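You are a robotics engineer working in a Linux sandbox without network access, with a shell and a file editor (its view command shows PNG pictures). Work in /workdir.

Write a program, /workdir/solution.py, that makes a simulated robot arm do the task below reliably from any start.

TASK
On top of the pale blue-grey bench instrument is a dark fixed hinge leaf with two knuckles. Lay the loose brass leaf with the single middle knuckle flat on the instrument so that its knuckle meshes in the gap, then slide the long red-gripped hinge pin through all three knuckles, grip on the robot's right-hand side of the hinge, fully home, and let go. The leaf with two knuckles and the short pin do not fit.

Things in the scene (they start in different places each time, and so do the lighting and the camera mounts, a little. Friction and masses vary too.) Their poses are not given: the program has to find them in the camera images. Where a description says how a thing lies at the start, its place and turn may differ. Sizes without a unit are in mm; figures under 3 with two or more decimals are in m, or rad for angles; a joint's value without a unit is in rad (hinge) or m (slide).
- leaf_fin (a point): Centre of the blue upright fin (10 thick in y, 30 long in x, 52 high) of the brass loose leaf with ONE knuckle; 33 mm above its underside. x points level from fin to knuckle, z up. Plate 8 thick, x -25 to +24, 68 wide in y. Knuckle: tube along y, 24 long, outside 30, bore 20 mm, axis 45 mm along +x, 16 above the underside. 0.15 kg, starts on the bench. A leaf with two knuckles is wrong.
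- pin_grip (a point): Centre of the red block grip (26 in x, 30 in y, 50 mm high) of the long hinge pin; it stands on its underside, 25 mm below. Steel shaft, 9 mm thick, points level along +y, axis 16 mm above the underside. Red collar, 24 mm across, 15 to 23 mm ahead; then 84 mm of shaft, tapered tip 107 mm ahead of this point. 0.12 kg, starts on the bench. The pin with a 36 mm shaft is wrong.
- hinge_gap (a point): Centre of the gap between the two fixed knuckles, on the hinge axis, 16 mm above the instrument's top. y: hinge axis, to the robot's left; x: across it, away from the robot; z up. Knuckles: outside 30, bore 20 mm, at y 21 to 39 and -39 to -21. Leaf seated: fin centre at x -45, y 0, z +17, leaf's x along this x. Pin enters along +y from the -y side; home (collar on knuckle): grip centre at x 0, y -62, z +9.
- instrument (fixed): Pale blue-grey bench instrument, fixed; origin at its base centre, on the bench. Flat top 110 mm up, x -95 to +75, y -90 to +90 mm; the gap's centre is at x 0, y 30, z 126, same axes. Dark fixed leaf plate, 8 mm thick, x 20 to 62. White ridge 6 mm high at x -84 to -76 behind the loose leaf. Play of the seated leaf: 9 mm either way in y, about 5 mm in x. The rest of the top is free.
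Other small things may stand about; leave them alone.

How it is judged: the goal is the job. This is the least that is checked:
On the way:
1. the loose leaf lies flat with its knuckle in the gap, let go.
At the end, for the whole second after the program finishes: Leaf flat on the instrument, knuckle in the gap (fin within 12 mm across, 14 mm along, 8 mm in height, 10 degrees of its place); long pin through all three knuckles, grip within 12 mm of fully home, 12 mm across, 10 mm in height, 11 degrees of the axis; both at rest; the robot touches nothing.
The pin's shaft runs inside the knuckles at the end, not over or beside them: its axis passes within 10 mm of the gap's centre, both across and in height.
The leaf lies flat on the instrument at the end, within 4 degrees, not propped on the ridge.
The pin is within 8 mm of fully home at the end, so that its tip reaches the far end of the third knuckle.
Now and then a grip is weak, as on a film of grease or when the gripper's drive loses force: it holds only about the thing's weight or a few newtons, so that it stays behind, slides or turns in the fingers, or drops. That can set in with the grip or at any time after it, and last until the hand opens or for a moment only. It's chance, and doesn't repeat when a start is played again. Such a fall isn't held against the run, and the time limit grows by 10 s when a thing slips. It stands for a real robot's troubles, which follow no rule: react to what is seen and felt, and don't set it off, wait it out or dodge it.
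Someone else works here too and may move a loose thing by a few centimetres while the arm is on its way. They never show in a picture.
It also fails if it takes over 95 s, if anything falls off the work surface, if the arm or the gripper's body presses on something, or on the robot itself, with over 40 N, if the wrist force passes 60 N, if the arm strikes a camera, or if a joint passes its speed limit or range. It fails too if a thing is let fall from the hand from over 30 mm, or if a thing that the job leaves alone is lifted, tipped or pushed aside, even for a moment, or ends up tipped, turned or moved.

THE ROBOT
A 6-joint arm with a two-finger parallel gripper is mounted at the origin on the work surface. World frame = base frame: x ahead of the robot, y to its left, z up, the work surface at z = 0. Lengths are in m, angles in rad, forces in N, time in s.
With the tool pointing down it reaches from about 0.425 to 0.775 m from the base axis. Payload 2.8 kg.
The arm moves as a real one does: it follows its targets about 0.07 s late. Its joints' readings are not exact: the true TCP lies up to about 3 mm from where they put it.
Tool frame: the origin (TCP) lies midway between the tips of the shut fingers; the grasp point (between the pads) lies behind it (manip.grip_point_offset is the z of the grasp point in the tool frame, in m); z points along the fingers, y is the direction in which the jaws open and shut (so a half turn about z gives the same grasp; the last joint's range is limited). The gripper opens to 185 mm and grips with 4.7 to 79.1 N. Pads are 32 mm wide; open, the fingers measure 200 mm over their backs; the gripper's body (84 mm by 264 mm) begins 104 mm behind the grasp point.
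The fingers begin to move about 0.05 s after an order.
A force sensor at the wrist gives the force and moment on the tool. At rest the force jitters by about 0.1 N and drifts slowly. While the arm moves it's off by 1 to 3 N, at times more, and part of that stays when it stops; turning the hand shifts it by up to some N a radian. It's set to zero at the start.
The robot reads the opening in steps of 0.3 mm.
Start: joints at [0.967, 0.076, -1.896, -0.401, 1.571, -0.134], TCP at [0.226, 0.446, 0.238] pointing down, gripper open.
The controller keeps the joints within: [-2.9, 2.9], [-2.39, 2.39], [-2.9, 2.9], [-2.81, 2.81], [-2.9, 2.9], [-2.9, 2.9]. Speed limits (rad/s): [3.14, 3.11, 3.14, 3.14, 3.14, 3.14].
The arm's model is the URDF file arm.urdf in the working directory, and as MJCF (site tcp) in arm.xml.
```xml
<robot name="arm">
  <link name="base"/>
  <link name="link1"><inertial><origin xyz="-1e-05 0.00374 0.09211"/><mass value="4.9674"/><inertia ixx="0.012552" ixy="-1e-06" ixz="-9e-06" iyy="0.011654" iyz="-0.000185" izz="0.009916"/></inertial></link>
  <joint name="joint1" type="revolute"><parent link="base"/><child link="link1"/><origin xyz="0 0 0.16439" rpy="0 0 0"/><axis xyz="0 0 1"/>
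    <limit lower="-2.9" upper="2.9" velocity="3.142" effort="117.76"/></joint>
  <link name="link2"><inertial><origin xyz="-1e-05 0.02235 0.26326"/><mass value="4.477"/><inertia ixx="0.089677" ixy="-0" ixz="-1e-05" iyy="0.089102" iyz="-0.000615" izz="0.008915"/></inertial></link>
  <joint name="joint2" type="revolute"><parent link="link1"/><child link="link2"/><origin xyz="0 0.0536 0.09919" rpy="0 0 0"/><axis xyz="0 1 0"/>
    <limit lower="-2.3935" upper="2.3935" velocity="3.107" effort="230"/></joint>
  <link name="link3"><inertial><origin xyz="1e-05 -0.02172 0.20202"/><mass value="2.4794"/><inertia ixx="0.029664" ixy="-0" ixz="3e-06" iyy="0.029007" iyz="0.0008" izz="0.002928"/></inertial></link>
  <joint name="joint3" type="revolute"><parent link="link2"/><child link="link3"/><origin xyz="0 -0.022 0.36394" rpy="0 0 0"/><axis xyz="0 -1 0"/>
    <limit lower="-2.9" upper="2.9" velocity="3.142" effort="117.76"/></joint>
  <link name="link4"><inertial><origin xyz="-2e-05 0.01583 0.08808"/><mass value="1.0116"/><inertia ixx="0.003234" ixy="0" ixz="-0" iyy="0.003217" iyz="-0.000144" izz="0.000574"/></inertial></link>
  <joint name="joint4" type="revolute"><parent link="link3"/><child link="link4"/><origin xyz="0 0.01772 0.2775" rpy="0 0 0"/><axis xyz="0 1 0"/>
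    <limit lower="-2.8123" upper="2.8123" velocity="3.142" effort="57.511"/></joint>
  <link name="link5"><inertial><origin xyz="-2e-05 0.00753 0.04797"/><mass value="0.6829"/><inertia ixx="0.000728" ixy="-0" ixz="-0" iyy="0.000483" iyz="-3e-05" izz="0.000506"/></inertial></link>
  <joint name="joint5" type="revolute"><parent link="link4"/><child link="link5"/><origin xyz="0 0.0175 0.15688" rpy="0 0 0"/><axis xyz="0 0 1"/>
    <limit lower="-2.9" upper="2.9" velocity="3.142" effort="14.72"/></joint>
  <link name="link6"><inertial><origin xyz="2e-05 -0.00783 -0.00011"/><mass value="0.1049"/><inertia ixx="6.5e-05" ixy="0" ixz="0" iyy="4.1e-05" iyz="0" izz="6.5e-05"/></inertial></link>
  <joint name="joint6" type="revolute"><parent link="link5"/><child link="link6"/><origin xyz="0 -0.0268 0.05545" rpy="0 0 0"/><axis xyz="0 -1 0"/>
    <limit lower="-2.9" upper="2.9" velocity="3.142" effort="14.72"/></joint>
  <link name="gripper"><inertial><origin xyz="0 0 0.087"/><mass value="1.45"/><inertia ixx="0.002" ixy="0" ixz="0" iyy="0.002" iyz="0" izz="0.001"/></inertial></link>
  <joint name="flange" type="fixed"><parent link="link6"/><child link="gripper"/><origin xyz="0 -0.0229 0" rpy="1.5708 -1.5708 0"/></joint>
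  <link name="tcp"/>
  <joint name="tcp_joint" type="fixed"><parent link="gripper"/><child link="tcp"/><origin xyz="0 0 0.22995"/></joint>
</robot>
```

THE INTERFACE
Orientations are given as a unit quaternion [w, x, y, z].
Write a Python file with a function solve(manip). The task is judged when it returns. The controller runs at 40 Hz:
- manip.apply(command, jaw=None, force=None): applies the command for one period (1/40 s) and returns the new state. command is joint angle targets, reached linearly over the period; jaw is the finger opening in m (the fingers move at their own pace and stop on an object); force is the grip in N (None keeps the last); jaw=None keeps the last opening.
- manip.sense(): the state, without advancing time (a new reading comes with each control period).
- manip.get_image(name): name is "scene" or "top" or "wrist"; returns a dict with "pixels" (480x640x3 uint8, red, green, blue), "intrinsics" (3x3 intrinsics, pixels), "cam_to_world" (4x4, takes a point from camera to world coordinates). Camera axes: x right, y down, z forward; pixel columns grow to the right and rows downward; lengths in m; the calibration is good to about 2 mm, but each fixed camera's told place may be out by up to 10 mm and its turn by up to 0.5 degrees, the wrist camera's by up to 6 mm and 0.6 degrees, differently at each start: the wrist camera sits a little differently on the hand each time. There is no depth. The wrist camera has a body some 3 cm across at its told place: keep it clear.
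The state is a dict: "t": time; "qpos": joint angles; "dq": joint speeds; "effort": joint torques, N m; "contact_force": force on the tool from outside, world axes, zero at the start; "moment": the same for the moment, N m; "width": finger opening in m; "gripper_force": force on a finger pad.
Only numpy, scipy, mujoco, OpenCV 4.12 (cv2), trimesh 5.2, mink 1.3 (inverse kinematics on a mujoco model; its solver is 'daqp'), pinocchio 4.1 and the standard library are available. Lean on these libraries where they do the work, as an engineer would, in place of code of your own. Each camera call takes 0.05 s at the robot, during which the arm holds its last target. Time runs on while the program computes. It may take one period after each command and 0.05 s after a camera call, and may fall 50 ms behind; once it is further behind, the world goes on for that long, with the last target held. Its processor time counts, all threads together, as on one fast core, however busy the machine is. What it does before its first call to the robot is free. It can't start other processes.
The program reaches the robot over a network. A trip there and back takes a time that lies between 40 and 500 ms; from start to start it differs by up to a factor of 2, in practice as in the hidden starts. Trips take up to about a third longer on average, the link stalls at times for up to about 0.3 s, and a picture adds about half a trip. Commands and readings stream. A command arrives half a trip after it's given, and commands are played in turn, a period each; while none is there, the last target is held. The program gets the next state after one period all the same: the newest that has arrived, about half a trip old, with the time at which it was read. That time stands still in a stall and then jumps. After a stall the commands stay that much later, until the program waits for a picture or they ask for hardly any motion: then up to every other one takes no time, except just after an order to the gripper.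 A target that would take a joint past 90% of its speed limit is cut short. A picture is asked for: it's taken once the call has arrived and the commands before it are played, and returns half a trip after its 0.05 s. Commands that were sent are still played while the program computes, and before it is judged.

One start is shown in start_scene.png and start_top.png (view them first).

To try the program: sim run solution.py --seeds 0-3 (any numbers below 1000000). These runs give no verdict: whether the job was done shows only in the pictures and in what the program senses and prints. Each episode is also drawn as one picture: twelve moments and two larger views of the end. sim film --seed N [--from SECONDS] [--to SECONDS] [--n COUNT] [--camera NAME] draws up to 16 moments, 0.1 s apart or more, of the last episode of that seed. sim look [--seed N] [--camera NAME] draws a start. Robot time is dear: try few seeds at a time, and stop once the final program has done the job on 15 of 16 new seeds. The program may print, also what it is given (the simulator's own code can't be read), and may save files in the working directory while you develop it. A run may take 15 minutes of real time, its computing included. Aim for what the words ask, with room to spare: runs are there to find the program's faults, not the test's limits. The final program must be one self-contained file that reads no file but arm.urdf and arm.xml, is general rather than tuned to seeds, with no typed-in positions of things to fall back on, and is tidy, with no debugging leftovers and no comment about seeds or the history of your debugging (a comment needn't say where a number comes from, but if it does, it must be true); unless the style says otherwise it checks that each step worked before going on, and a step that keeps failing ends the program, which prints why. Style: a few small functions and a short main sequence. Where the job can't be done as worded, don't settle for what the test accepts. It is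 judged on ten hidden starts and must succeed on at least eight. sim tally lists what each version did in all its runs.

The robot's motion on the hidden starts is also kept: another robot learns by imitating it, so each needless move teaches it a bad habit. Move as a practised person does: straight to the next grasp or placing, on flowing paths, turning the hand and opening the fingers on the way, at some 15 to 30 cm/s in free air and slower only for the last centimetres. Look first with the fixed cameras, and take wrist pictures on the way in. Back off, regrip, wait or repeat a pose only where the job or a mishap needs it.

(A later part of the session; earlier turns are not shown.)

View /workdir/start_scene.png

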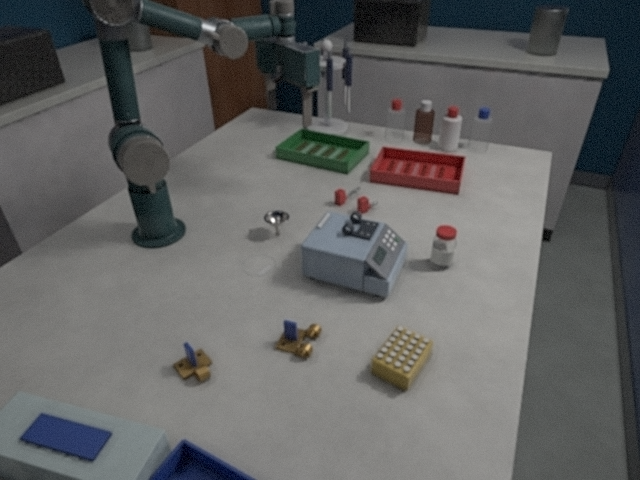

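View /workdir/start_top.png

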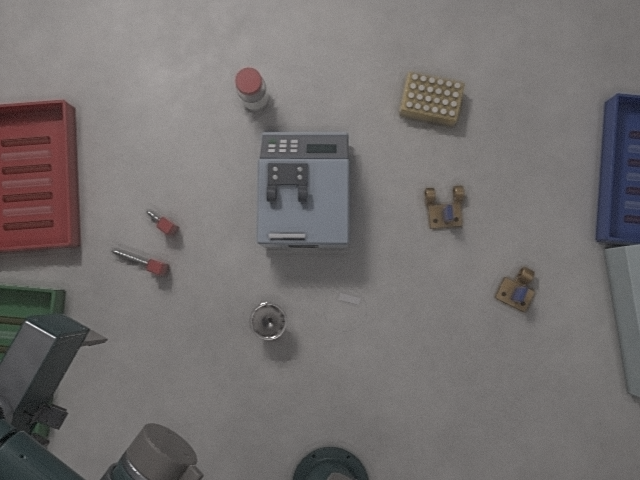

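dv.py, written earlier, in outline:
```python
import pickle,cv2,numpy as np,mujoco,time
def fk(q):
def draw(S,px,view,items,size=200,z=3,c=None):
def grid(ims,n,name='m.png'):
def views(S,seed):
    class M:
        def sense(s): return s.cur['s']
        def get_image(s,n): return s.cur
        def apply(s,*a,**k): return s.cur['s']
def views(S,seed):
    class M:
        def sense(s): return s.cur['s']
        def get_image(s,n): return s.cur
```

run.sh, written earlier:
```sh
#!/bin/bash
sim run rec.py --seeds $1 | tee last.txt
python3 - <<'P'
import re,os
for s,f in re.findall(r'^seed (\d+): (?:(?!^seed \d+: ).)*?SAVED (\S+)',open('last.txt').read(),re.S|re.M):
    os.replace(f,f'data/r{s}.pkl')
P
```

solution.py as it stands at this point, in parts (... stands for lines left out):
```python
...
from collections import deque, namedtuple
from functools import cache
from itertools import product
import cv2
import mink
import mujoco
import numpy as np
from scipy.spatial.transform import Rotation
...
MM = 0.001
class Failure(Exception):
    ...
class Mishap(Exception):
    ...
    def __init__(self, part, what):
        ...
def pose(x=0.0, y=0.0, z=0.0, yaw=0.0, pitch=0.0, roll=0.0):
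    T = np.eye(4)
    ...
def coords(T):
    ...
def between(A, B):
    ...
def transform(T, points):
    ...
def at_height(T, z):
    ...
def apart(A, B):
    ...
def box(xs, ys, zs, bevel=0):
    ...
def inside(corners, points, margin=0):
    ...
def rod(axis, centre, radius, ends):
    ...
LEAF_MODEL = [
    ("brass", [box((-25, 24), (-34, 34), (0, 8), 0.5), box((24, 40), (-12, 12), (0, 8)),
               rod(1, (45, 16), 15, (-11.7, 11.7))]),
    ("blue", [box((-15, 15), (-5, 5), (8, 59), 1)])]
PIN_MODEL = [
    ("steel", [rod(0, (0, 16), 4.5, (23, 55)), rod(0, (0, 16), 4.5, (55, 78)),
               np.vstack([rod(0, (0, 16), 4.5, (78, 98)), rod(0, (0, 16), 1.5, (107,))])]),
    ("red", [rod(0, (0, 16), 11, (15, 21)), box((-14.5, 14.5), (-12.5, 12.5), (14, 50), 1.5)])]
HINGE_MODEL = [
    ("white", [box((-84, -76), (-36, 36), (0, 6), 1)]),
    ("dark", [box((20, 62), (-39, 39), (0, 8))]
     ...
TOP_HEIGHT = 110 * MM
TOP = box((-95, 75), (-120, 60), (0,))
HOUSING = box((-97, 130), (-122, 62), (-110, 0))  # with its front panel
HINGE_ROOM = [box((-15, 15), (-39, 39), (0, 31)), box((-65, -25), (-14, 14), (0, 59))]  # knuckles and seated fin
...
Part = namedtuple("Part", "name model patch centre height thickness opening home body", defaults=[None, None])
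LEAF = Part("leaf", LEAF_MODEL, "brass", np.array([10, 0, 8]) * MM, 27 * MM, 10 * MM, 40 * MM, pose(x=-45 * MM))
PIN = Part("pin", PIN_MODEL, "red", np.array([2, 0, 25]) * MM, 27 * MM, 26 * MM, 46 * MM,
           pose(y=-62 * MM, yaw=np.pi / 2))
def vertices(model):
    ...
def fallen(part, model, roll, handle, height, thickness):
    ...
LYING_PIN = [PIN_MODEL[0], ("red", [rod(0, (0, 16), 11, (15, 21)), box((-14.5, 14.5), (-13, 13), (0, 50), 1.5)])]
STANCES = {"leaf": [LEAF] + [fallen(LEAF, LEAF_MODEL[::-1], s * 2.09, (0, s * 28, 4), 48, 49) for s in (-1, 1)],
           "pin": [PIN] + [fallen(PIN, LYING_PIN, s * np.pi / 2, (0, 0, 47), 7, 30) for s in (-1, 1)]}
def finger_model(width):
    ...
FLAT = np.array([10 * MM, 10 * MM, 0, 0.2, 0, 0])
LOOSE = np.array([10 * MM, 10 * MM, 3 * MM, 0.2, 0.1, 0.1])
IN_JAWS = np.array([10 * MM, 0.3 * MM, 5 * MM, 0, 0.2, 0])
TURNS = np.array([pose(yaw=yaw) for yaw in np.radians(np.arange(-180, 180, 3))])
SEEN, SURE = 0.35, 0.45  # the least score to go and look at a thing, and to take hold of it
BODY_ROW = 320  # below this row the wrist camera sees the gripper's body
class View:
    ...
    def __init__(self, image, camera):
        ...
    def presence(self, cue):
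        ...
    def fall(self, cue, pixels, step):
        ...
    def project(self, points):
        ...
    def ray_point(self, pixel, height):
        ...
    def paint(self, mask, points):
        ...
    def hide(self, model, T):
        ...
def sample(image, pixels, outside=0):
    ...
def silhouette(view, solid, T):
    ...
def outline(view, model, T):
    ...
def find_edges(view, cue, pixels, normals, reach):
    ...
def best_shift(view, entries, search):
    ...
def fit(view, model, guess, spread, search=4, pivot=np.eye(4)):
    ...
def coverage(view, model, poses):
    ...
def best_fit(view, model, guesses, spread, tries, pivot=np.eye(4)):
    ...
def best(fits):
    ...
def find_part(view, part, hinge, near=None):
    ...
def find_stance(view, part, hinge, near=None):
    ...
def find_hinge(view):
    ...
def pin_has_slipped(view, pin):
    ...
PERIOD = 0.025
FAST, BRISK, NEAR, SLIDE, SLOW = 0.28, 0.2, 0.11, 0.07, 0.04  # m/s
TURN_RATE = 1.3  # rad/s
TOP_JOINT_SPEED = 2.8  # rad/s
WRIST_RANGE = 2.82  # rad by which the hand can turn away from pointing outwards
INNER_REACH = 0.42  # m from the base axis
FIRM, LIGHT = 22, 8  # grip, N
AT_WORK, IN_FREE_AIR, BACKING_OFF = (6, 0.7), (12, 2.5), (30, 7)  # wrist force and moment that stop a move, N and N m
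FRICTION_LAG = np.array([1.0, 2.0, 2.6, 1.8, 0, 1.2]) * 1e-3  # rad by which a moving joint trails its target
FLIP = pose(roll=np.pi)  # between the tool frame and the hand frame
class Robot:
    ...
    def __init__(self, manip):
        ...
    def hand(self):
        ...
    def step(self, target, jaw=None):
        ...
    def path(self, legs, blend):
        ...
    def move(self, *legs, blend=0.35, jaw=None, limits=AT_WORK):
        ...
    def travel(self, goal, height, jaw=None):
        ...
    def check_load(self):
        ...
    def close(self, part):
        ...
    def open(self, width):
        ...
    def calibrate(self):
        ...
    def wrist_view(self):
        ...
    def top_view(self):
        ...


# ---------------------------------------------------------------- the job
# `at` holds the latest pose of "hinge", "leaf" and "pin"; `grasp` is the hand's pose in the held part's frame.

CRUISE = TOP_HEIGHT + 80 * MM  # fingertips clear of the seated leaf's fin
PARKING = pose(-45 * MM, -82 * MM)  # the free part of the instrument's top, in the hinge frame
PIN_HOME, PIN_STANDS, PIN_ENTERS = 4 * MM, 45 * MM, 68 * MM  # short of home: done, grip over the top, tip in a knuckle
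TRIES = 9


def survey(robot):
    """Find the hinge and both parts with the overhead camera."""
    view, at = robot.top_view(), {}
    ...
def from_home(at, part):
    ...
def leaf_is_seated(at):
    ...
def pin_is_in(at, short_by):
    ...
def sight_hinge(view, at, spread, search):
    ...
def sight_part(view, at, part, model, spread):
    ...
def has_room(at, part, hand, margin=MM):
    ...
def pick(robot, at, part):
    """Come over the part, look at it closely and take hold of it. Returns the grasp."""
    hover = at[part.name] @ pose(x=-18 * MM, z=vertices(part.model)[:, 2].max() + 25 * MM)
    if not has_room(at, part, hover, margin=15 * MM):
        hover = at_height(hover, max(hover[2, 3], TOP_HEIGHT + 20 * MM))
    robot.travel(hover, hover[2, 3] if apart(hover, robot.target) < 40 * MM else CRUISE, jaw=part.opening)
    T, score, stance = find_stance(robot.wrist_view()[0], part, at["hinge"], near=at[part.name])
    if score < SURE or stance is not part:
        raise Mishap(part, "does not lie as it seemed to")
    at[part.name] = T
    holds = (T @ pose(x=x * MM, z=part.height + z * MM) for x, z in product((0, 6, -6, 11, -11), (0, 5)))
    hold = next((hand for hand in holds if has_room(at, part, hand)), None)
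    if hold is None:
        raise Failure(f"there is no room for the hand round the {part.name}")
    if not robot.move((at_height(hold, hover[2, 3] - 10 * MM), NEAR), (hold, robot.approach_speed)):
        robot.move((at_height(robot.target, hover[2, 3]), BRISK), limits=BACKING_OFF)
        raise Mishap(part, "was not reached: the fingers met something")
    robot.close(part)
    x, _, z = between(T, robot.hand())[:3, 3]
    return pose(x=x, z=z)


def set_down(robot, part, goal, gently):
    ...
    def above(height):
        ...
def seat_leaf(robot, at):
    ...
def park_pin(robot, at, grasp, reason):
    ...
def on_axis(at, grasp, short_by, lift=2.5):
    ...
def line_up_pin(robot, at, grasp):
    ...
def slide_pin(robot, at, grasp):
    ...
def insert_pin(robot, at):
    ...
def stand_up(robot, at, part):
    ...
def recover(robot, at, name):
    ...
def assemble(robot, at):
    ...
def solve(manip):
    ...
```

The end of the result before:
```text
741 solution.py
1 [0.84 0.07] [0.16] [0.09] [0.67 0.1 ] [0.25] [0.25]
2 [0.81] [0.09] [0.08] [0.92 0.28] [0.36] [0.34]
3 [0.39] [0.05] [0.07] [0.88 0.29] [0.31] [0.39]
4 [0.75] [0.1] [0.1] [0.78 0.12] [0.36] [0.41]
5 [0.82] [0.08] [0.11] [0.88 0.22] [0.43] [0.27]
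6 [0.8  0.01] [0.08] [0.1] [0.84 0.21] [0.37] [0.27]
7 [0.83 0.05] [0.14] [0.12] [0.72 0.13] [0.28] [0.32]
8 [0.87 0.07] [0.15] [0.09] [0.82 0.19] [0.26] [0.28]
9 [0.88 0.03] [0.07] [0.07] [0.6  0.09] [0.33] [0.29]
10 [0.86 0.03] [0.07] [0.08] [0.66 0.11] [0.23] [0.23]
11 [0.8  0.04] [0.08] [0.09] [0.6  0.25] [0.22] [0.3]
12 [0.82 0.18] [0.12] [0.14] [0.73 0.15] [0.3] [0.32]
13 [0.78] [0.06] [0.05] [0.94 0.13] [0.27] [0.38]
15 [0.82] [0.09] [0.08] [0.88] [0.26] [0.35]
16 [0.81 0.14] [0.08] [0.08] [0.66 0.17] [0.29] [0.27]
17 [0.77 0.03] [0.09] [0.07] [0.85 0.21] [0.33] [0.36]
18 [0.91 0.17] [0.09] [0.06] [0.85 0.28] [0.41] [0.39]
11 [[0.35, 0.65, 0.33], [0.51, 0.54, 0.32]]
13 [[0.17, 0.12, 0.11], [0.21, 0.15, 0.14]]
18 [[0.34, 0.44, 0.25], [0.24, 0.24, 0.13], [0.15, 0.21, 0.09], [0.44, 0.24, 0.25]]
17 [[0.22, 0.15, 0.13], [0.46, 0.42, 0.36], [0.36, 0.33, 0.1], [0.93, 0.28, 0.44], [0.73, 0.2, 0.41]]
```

```bash
cd /workdir; sed -i 's/pose(x=-18 \* MM, z=vertices/pose(x=min(part.centre[0], 0) - 22 * MM, z=vertices/' solution.py; awk 'length>120{print FILENAME": "FNR}' solution.py
F='grep -v -E "drawn|1 run|^hinge|printed"'
./run.sh 23 '[[1,1,60,-9],[3,28,60,-9]]' | eval $F
cat rec.py > rec_tip.py; cat >> rec_tip.py <<'E'
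_seat=solution.seat_leaf; first=[True]
def _tip(robot,at):
    if not first: return _seat(robot,at)
    first.clear(); S=solution
    g=S.pick(robot,at,S.LEAF); T=robot.target
    robot.move((S.pose(z=.14)@T,.2)); robot.move((S.pose(z=.13)@T@S.pose(roll=-1.1),.2)); robot.open(.06)
    robot.move((S.pose(z=.16)@T,.2)); raise S.Mishap(S.LEAF,'was tipped for the test')
solution.seat_leaf=_tip
def _stop(robot,at): raise solution.Failure('test ends: leaf seated')
solution.insert_pin=_stop
E
echo '[]' > data/inject.json; sim run rec_tip.py --seeds 15
```

```text
seed 23: ran (37.47 s, 0.32 s of it while the program computed)
  peaks (forces smoothed over 0.04 s; joint_speed as a share of its limit): {'wrist_N': 5.59, 'joint_speed': 0.32}; upsets: ['leaf was moved 27 mm at 3.4 s']
    INJECT 1 1 60 -9 t=6.6
    the leaf is held only weakly: trying again
    INJECT 3 28 60 -9 t=22.8
    the pin is held only weakly: trying again
    done: leaf +0.8 mm across and +0.3 mm along its seat, pin -2.3 mm from home
    SAVED data/new_3835201.pkl t=36.0
seed 15: ran (19.42 s, 0.15 s of it while the program computed)
  peaks (forces smoothed over 0.04 s; joint_speed as a share of its limit): {'wrist_N': 14.74, 'joint_speed': 0.31}
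  printed:
    the leaf is held only weakly: trying again
    stopped: test ends: leaf seated
    SAVED data/new_3709672.pkl t=18.1
seed 15 drawn, picture: /workdir/pics/film_42_15.png
1 run
```

```bash
cd /workdir; mv data/new_3709672.pkl data/real15.pkl; python3 - <<'E'
from dv import *
import solution as S
from solution import *
I,L=pickle.load(open(f'data/real15.pkl','rb'))
k=I[2]['k']
for q,j,s in L[k+36:I[3]['k']:4]: print(s['t'],j,round(s['width']*1e3,1),round(s['gripper_force'],1),fk(s['qpos'])[:3,3]*1e3,s['contact_force'])
V=views(S,23);v,h,px=V[-1];cv2.imwrite('m.png',cv2.resize(px[80:340,180:480,::-1],None,fx=3,fy=3,interpolation=cv2.INTER_CUBIC))
E
sim run rec_tip.py --seeds 15
```

View /workdir/m.png

```text
5.625 None 39.9 0.0 [ 351.9  -361.61   34.8 ] [ 0.3  -0.42 -1.93]
5.7083 0 39.9 0.0 [ 351.39 -360.92   27.99] [ 0.32 -1.55 -0.38]
5.8167 0 39.9 0.0 [ 350.91 -360.25   25.35] [-0.24 -0.55  0.1 ]
5.9167 0 34.7 0.0 [ 351.   -360.36   25.48] [ 0.09 -0.92  0.09]
6.0083 0 19.7 0.0 [ 351.1  -360.52   25.99] [ 0.09 -0.55  0.17]
6.125 None 9.8 22.0 [ 350.94 -360.31   26.5 ] [ 0.13 -0.69 -0.99]
6.225 None 9.8 22.0 [ 350.86 -360.2    26.73] [ 0.21 -0.51 -1.1 ]
6.3167 None 9.8 22.0 [ 351.09 -360.5    27.9 ] [ 0.48 -1.18 -0.39]
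6.4083 None 9.8 22.0 [ 349.51 -358.39   30.99] [ 0.88 -1.51 -3.25]
6.5167 None 9.8 22.0 [ 348.42 -356.92   45.26] [ 1.67  1.   -4.12]
6.5667 None 9.8 22.0 [ 348.79 -357.43   55.62] [-1.36  0.62 -1.73]
6.5667 None 9.8 22.0 [ 348.79 -357.43   55.62] [-1.36  0.62 -1.73]
6.5667 None 9.8 22.0 [ 348.79 -357.43   55.62] [-1.36  0.62 -1.73]
6.925 None 9.8 22.0 [ 350.38 -359.55   79.78] [ 0.4  -0.53 -1.08]
7.0167 None 9.8 22.0 [ 350.01 -359.04   77.35] [-0.69  0.52 -1.48]
7.1167 None 9.8 22.0 [ 351.52 -361.08   73.15] [ 1.01 -0.89  0.42]
7.225 None 9.8 22.0 [ 350.73 -360.03   62.1 ] [ 1.18 -0.8  -1.5 ]
7.325 None 9.8 22.0 [ 349.62 -358.86   55.02] [ 0.1  -0.91 -2.54]
7.4167 None 10.1 8.0 [ 349.75 -359.35   54.62] [ 0.72 -0.95 -0.59]
7.525 None 10.1 8.0 [ 349.89 -359.71   54.88] [ 0.08 -0.3  -1.15]
7.625 None 10.1 8.0 [ 350.62 -360.77   55.72] [ 0.24 -1.06 -0.2 ]
7.7167 None 10.1 8.0 [ 350.56 -360.68   53.4 ] [ 0.25 -1.03 -0.57]
7.825 None 10.1 8.0 [ 349.88 -359.81   47.8 ] [ 0.26 -0.99 -1.12]
7.925 None 10.1 8.0 [ 349.6  -359.43   43.02] [ 0.73 -1.17 -0.74]
8.025 None 10.1 8.0 [ 349.57 -359.4    38.88] [ 0.06  0.02 -0.83]
8.125 None 10.1 8.0 [ 349.57 -359.4    34.88] [-0.45 -0.03 -1.05]
8.2167 0.04 10.1 8.0 [ 349.55 -359.38   31.23] [ 0.35 -0.49 -0.31]
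8.3167 0.04 10.1 8.0 [ 350.16 -360.23   28.56] [-1.18 -0.1   6.83]
8.425 0.04 9.8 8.0 [ 350.88 -361.14   27.61] [-1.19  1.55 15.02]
8.5167 0.04 10.1 0.0 [ 350.88 -361.15   27.48] [ 1.46 -2.08  2.8 ]
8.6083 0.04 21.5 0.0 [ 350.8  -361.05   27.34] [ 0.5  -1.    1.48]
8.725 None 37.6 0.0 [ 350.77 -361.02   27.3 ] [ 0.53 -0.73  0.85]
seed 15: ran (22.42 s, 0.14 s of it while the program computed)
  peaks (forces smoothed over 0.04 s; joint_speed as a share of its limit): {'wrist_N': 11.85, 'joint_speed': 0.77}
  printed:
    the leaf was tipped for the test: trying again
    stopped: test ends: leaf seated
    SAVED data/new_3709672.pkl t=21.1
seed 15 drawn, picture: /workdir/pics/film_43_15.png
1 run
```

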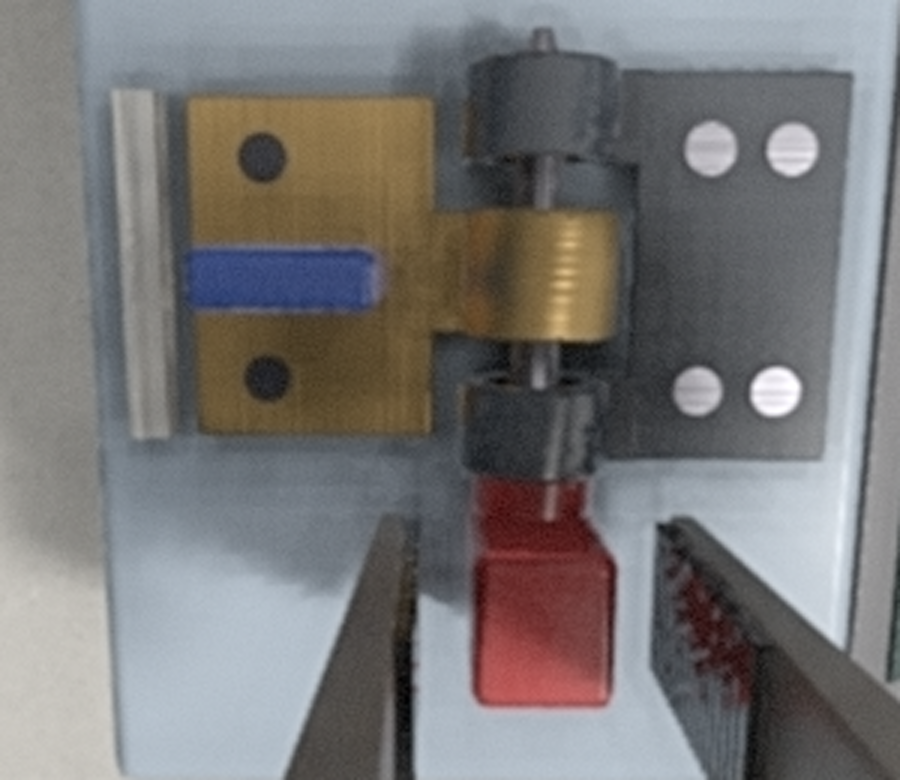

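```bash
cd /workdir; python3 - <<'E'
from dv import *
I,L=pickle.load(open(f'data/real15.pkl','rb'))
for q,j,s in L:
    if 6.5<s['t']<7: print(s['t'],round(s['width']*1e3,1),round(s['gripper_force'],1),fk(s['qpos'])[2,3]*1e3,fk(q)[2,3]*1e3)
I,L=pickle.load(open(f'data/new_3709672.pkl','rb'))
grid([cv2.resize(i['pixels'][:380,:,::-1],None,fx=.75,fy=.75) for i in I[2:]],3)
E
```

View /workdir/m.png

```text
6.5167 9.8 22.0 45.26335691789682 80.50904071635607
6.5417 9.8 22.0 50.27769723806988 79.91384395079108
6.5667 9.8 22.0 55.62151460815723 79.17505311454093
6.5667 9.8 22.0 55.62151460815723 78.33090399292428
6.5667 9.8 22.0 55.62151460815723 77.33310365353185
6.5667 9.8 22.0 55.62151460815723 76.09932475815826
6.5667 9.8 22.0 55.62151460815723 74.57110302052827
6.5667 9.8 22.0 55.62151460815723 72.72832171432816
6.5667 9.8 22.0 55.62151460815723 70.60071753711148
6.5667 9.8 22.0 55.62151460815723 68.27434048792324
6.5667 9.8 22.0 55.62151460815723 65.87656471940284
6.5667 9.8 22.0 55.62151460815723 63.55197837024604
6.5667 9.8 22.0 55.62151460815723 61.435924463549455
6.8417 9.8 22.0 81.42275576877297 59.63007786361057
6.875 9.8 22.0 80.6632208879853 58.18415599124396
6.8917 9.8 22.0 80.33130620265439 57.10275656820318
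6.925 9.8 22.0 79.78473536082915 56.36155341881785
6.9333 9.8 22.0 79.67106136163146 55.92101566624927
6.9583 9.8 22.0 79.15175448142483 55.75126638779801
6.9917 9.8 22.0 78.20146389123624 55.82831572459043
```

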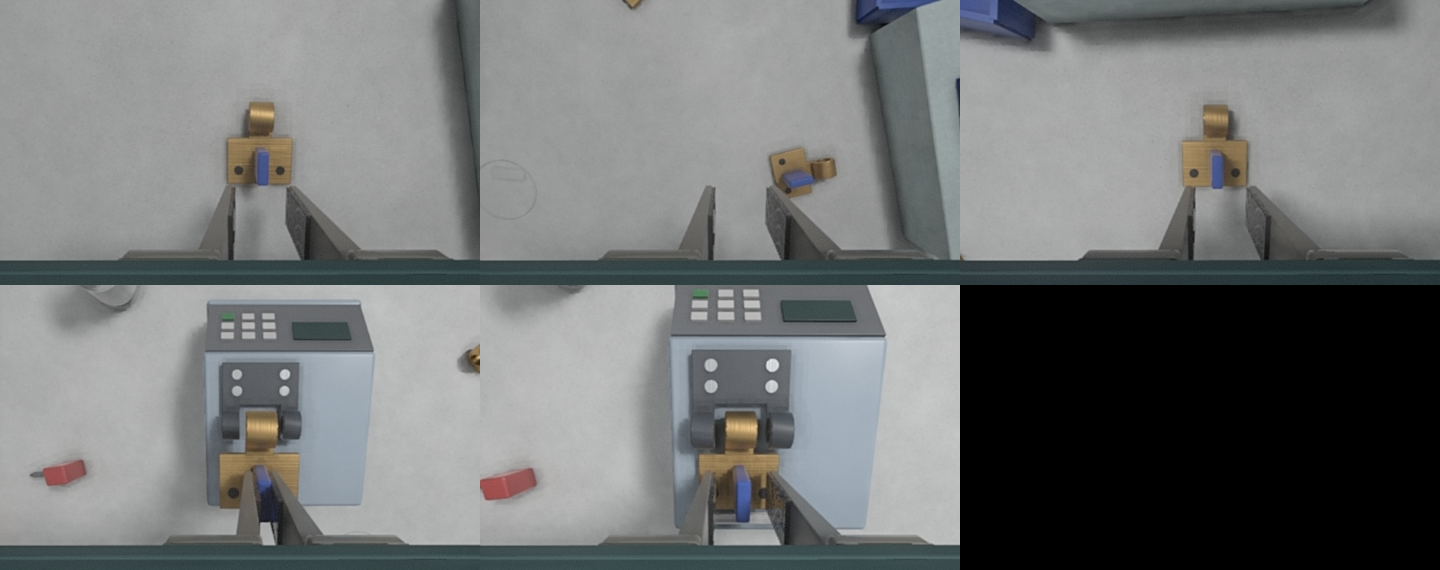

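```bash
cd /workdir; python3 - <<'E'
from dv import *
I,L=pickle.load(open(f'data/real15.pkl','rb'))
for q,j,s in L:
    if 6.3<s['t']<6.53: print(s['t'],round(s['width']*1e3,1),round(s['gripper_force'],1),fk(s['qpos'])[2,3]*1e3,fk(q)[2,3]*1e3)
E
python3 - <<'E'
s=open('/workdir/rec_tip.py').read()
a=s.index("    robot.move((S.pose(z=.14)");b=s.index("solution.seat_leaf=_tip")
s=s[:a]+'''    robot.travel(S.pose(.52,-.30,.13,1.3+1.57),.13)
    robot.open(.04)
'''.replace("    robot.travel(S.pose(.52,-.30,.13,1.3+1.57),.13)\n    robot.open(.04)\n",'''    robot.travel(S.pose(.42,-.27,.10,-.2),.10); robot.load=None
    robot.move((S.pose(.42,-.27,.036,-.2),.1),(S.pose(.42,-.27,.027,-.2),.04)); robot.open(.04)
    robot.move((S.pose(.42,-.27,.053,-.2),.1))
    robot.move((S.pose(.42,-.27,.053,-.2)@S.pose(y=.04,z=.012),.6),(S.pose(.42,-.27,.053,-.2)@S.pose(y=.08,z=.03),.6),blend=.15,jaw=.06,limits=(50,20))
    robot.move((S.pose(z=.06)@robot.target,.2)); raise S.Mishap(S.LEAF,'was tipped for the test')
''')+s[b:]
open('/workdir/rec_tip2.py','w').write(s)
E
sed -i 's/pose(z=.13)@T@S.pose(roll=-1.1)/pose(z=.14)@T@S.pose(roll=-1.33)/' rec_tip.py; sim run rec_tip.py --seeds 15
```

```text
6.3167 9.8 22.0 27.901142407148306 46.40990928817904
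6.35 9.8 22.0 28.58182681536592 51.07483588665923
6.3667 9.8 22.0 29.05486172191729 55.96415622131096
6.4 9.8 22.0 30.490618917873885 60.95941689296131
6.4083 9.8 22.0 30.99124681660004 65.9802612109877
6.4417 9.8 22.0 33.83586252304682 70.99872742688198
6.4667 9.8 17.6 36.924938274568056 76.01547032635536
6.5 9.8 11.9 42.23903451106517 81.03095009176742
6.5167 9.8 22.0 45.26335691789682 80.50904071635607
seed 15: ran (26.26 s, 0.11 s of it while the program computed)
  peaks (forces smoothed over 0.04 s; joint_speed as a share of its limit): {'wrist_N': 15.08, 'joint_speed': 0.76}
  printed:
    the leaf was tipped for the test: trying again
    the leaf is held only weakly: trying again
    stopped: test ends: leaf seated
    SAVED data/new_3709672.pkl t=24.9
seed 15 drawn, picture: /workdir/pics/film_44_15.png
1 run
```

```bash
cd /workdir; python3 - <<'E'
from dv import *
I,L=pickle.load(open(f'data/new_3709672.pkl','rb'))
g=np.array([l[2]['gripper_force'] for l in L])
for k in np.where((g>8.5)&(g<20))[0]:
    q,j,s=L[k];print(k,s['t'],j,round(s['width']*1e3,1),g[k-2:k+4],fk(s['qpos'])[:3,3]*1e3,s['contact_force'])
grid([cv2.resize(i['pixels'][:380,:,::-1],None,fx=.75,fy=.75) for i in I[2:]],4)
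E
```

View /workdir/m.png

```text
545 14.8917 None 9.8 [21.98 21.99  8.74  7.37  6.51  6.38] [ 342.7  -403.83   25.75] [ 0.29 -0.69 -0.55]
```

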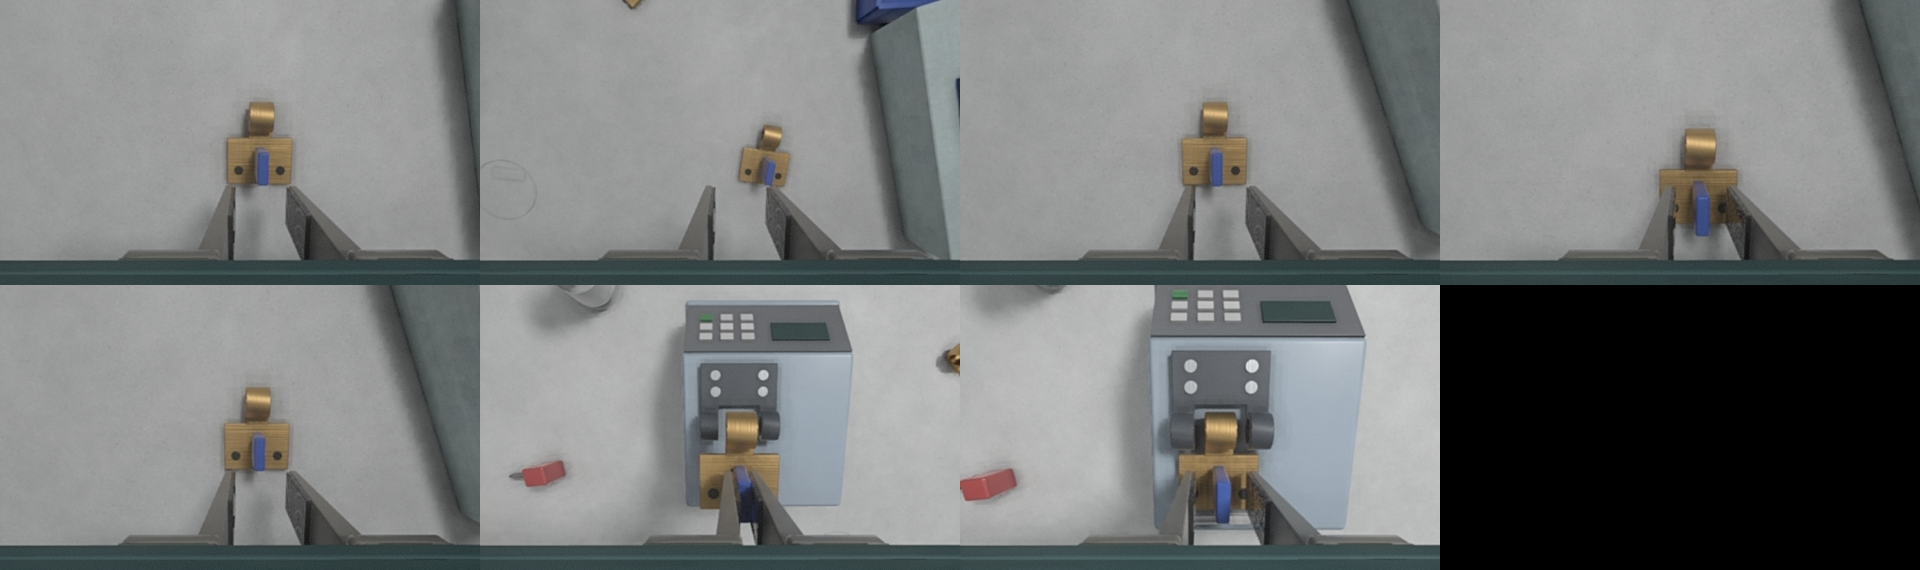

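```bash
cd /workdir; rm rec_tip2.py; sed -i 's/PIN_HOME, PIN_STANDS, PIN_ENTERS = 4 \* MM/PIN_HOME, PIN_STANDS, PIN_ENTERS = 5 * MM/' solution.py; cp rec.py rec_tip.py; cat >> rec_tip.py <<'E'
import numpy as np
_seat=solution.seat_leaf; first=[True]
def _tip(robot,at):
    if not first: return _seat(robot,at)
    first.clear(); S=solution; P=S.pose
    robot.travel(at['leaf']@P(x=-.02,z=.085),.19,jaw=.06)
    T,_=S.find_part(robot.wrist_view()[0],S.LEAF,at['hinge'],at['leaf'])
    G=P(z=.036,yaw=SIDE*np.pi/2,pitch=.45)
    robot.move((P(z=.05)@T@G,.2),(T@G,.08)); robot.close(S.LEAF._replace(thickness=.03)); robot.load=None
    H=P(yaw=1.3,pitch=-1.22); L=H@np.linalg.inv(G); V=S.transform(L,S.vertices(S.LEAF_MODEL))
    spot=S.transform(at['hinge'],np.array([-.05,-.062,0]))
    H[:3,3]=spot-np.r_[L[:2,3],V[:,2].min()-.003]
    up=P(*H[:2,3],.25,1.3); robot.travel(up,.25); robot.move((P(z=.05)@H,.2),(H,.06),limits=(20,5)); robot.open(.06)
    robot.move((H@P(z=.05),.2),(up,.25),limits=(20,5)); raise S.Mishap(S.LEAF,'was tipped for the test')
SIDE=1
solution.seat_leaf=_tip
def _stop(robot,at): raise solution.Failure('test ends: leaf seated')
solution.insert_pin=_stop
E
sim run rec_tip.py --seeds 15; python3 - <<'E'
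from dv import *
I,L=pickle.load(open(f'data/new_3709672.pkl','rb'))
grid([cv2.resize(i['pixels'][:380,:,::-1],None,fx=.75,fy=.75) for i in I[2:]],4)
E
```

View /workdir/m.png

```text
seed 15: ran (39.53 s, 0.19 s of it while the program computed)
  peaks (forces smoothed over 0.04 s; joint_speed as a share of its limit): {'wrist_N': 5.78, 'joint_speed': 0.58}
  printed:
    the leaf was tipped for the test: trying again
    stopped: test ends: leaf seated
    SAVED data/new_3709672.pkl t=38.2
seed 15 drawn, picture: /workdir/pics/film_45_15.png
1 run
```

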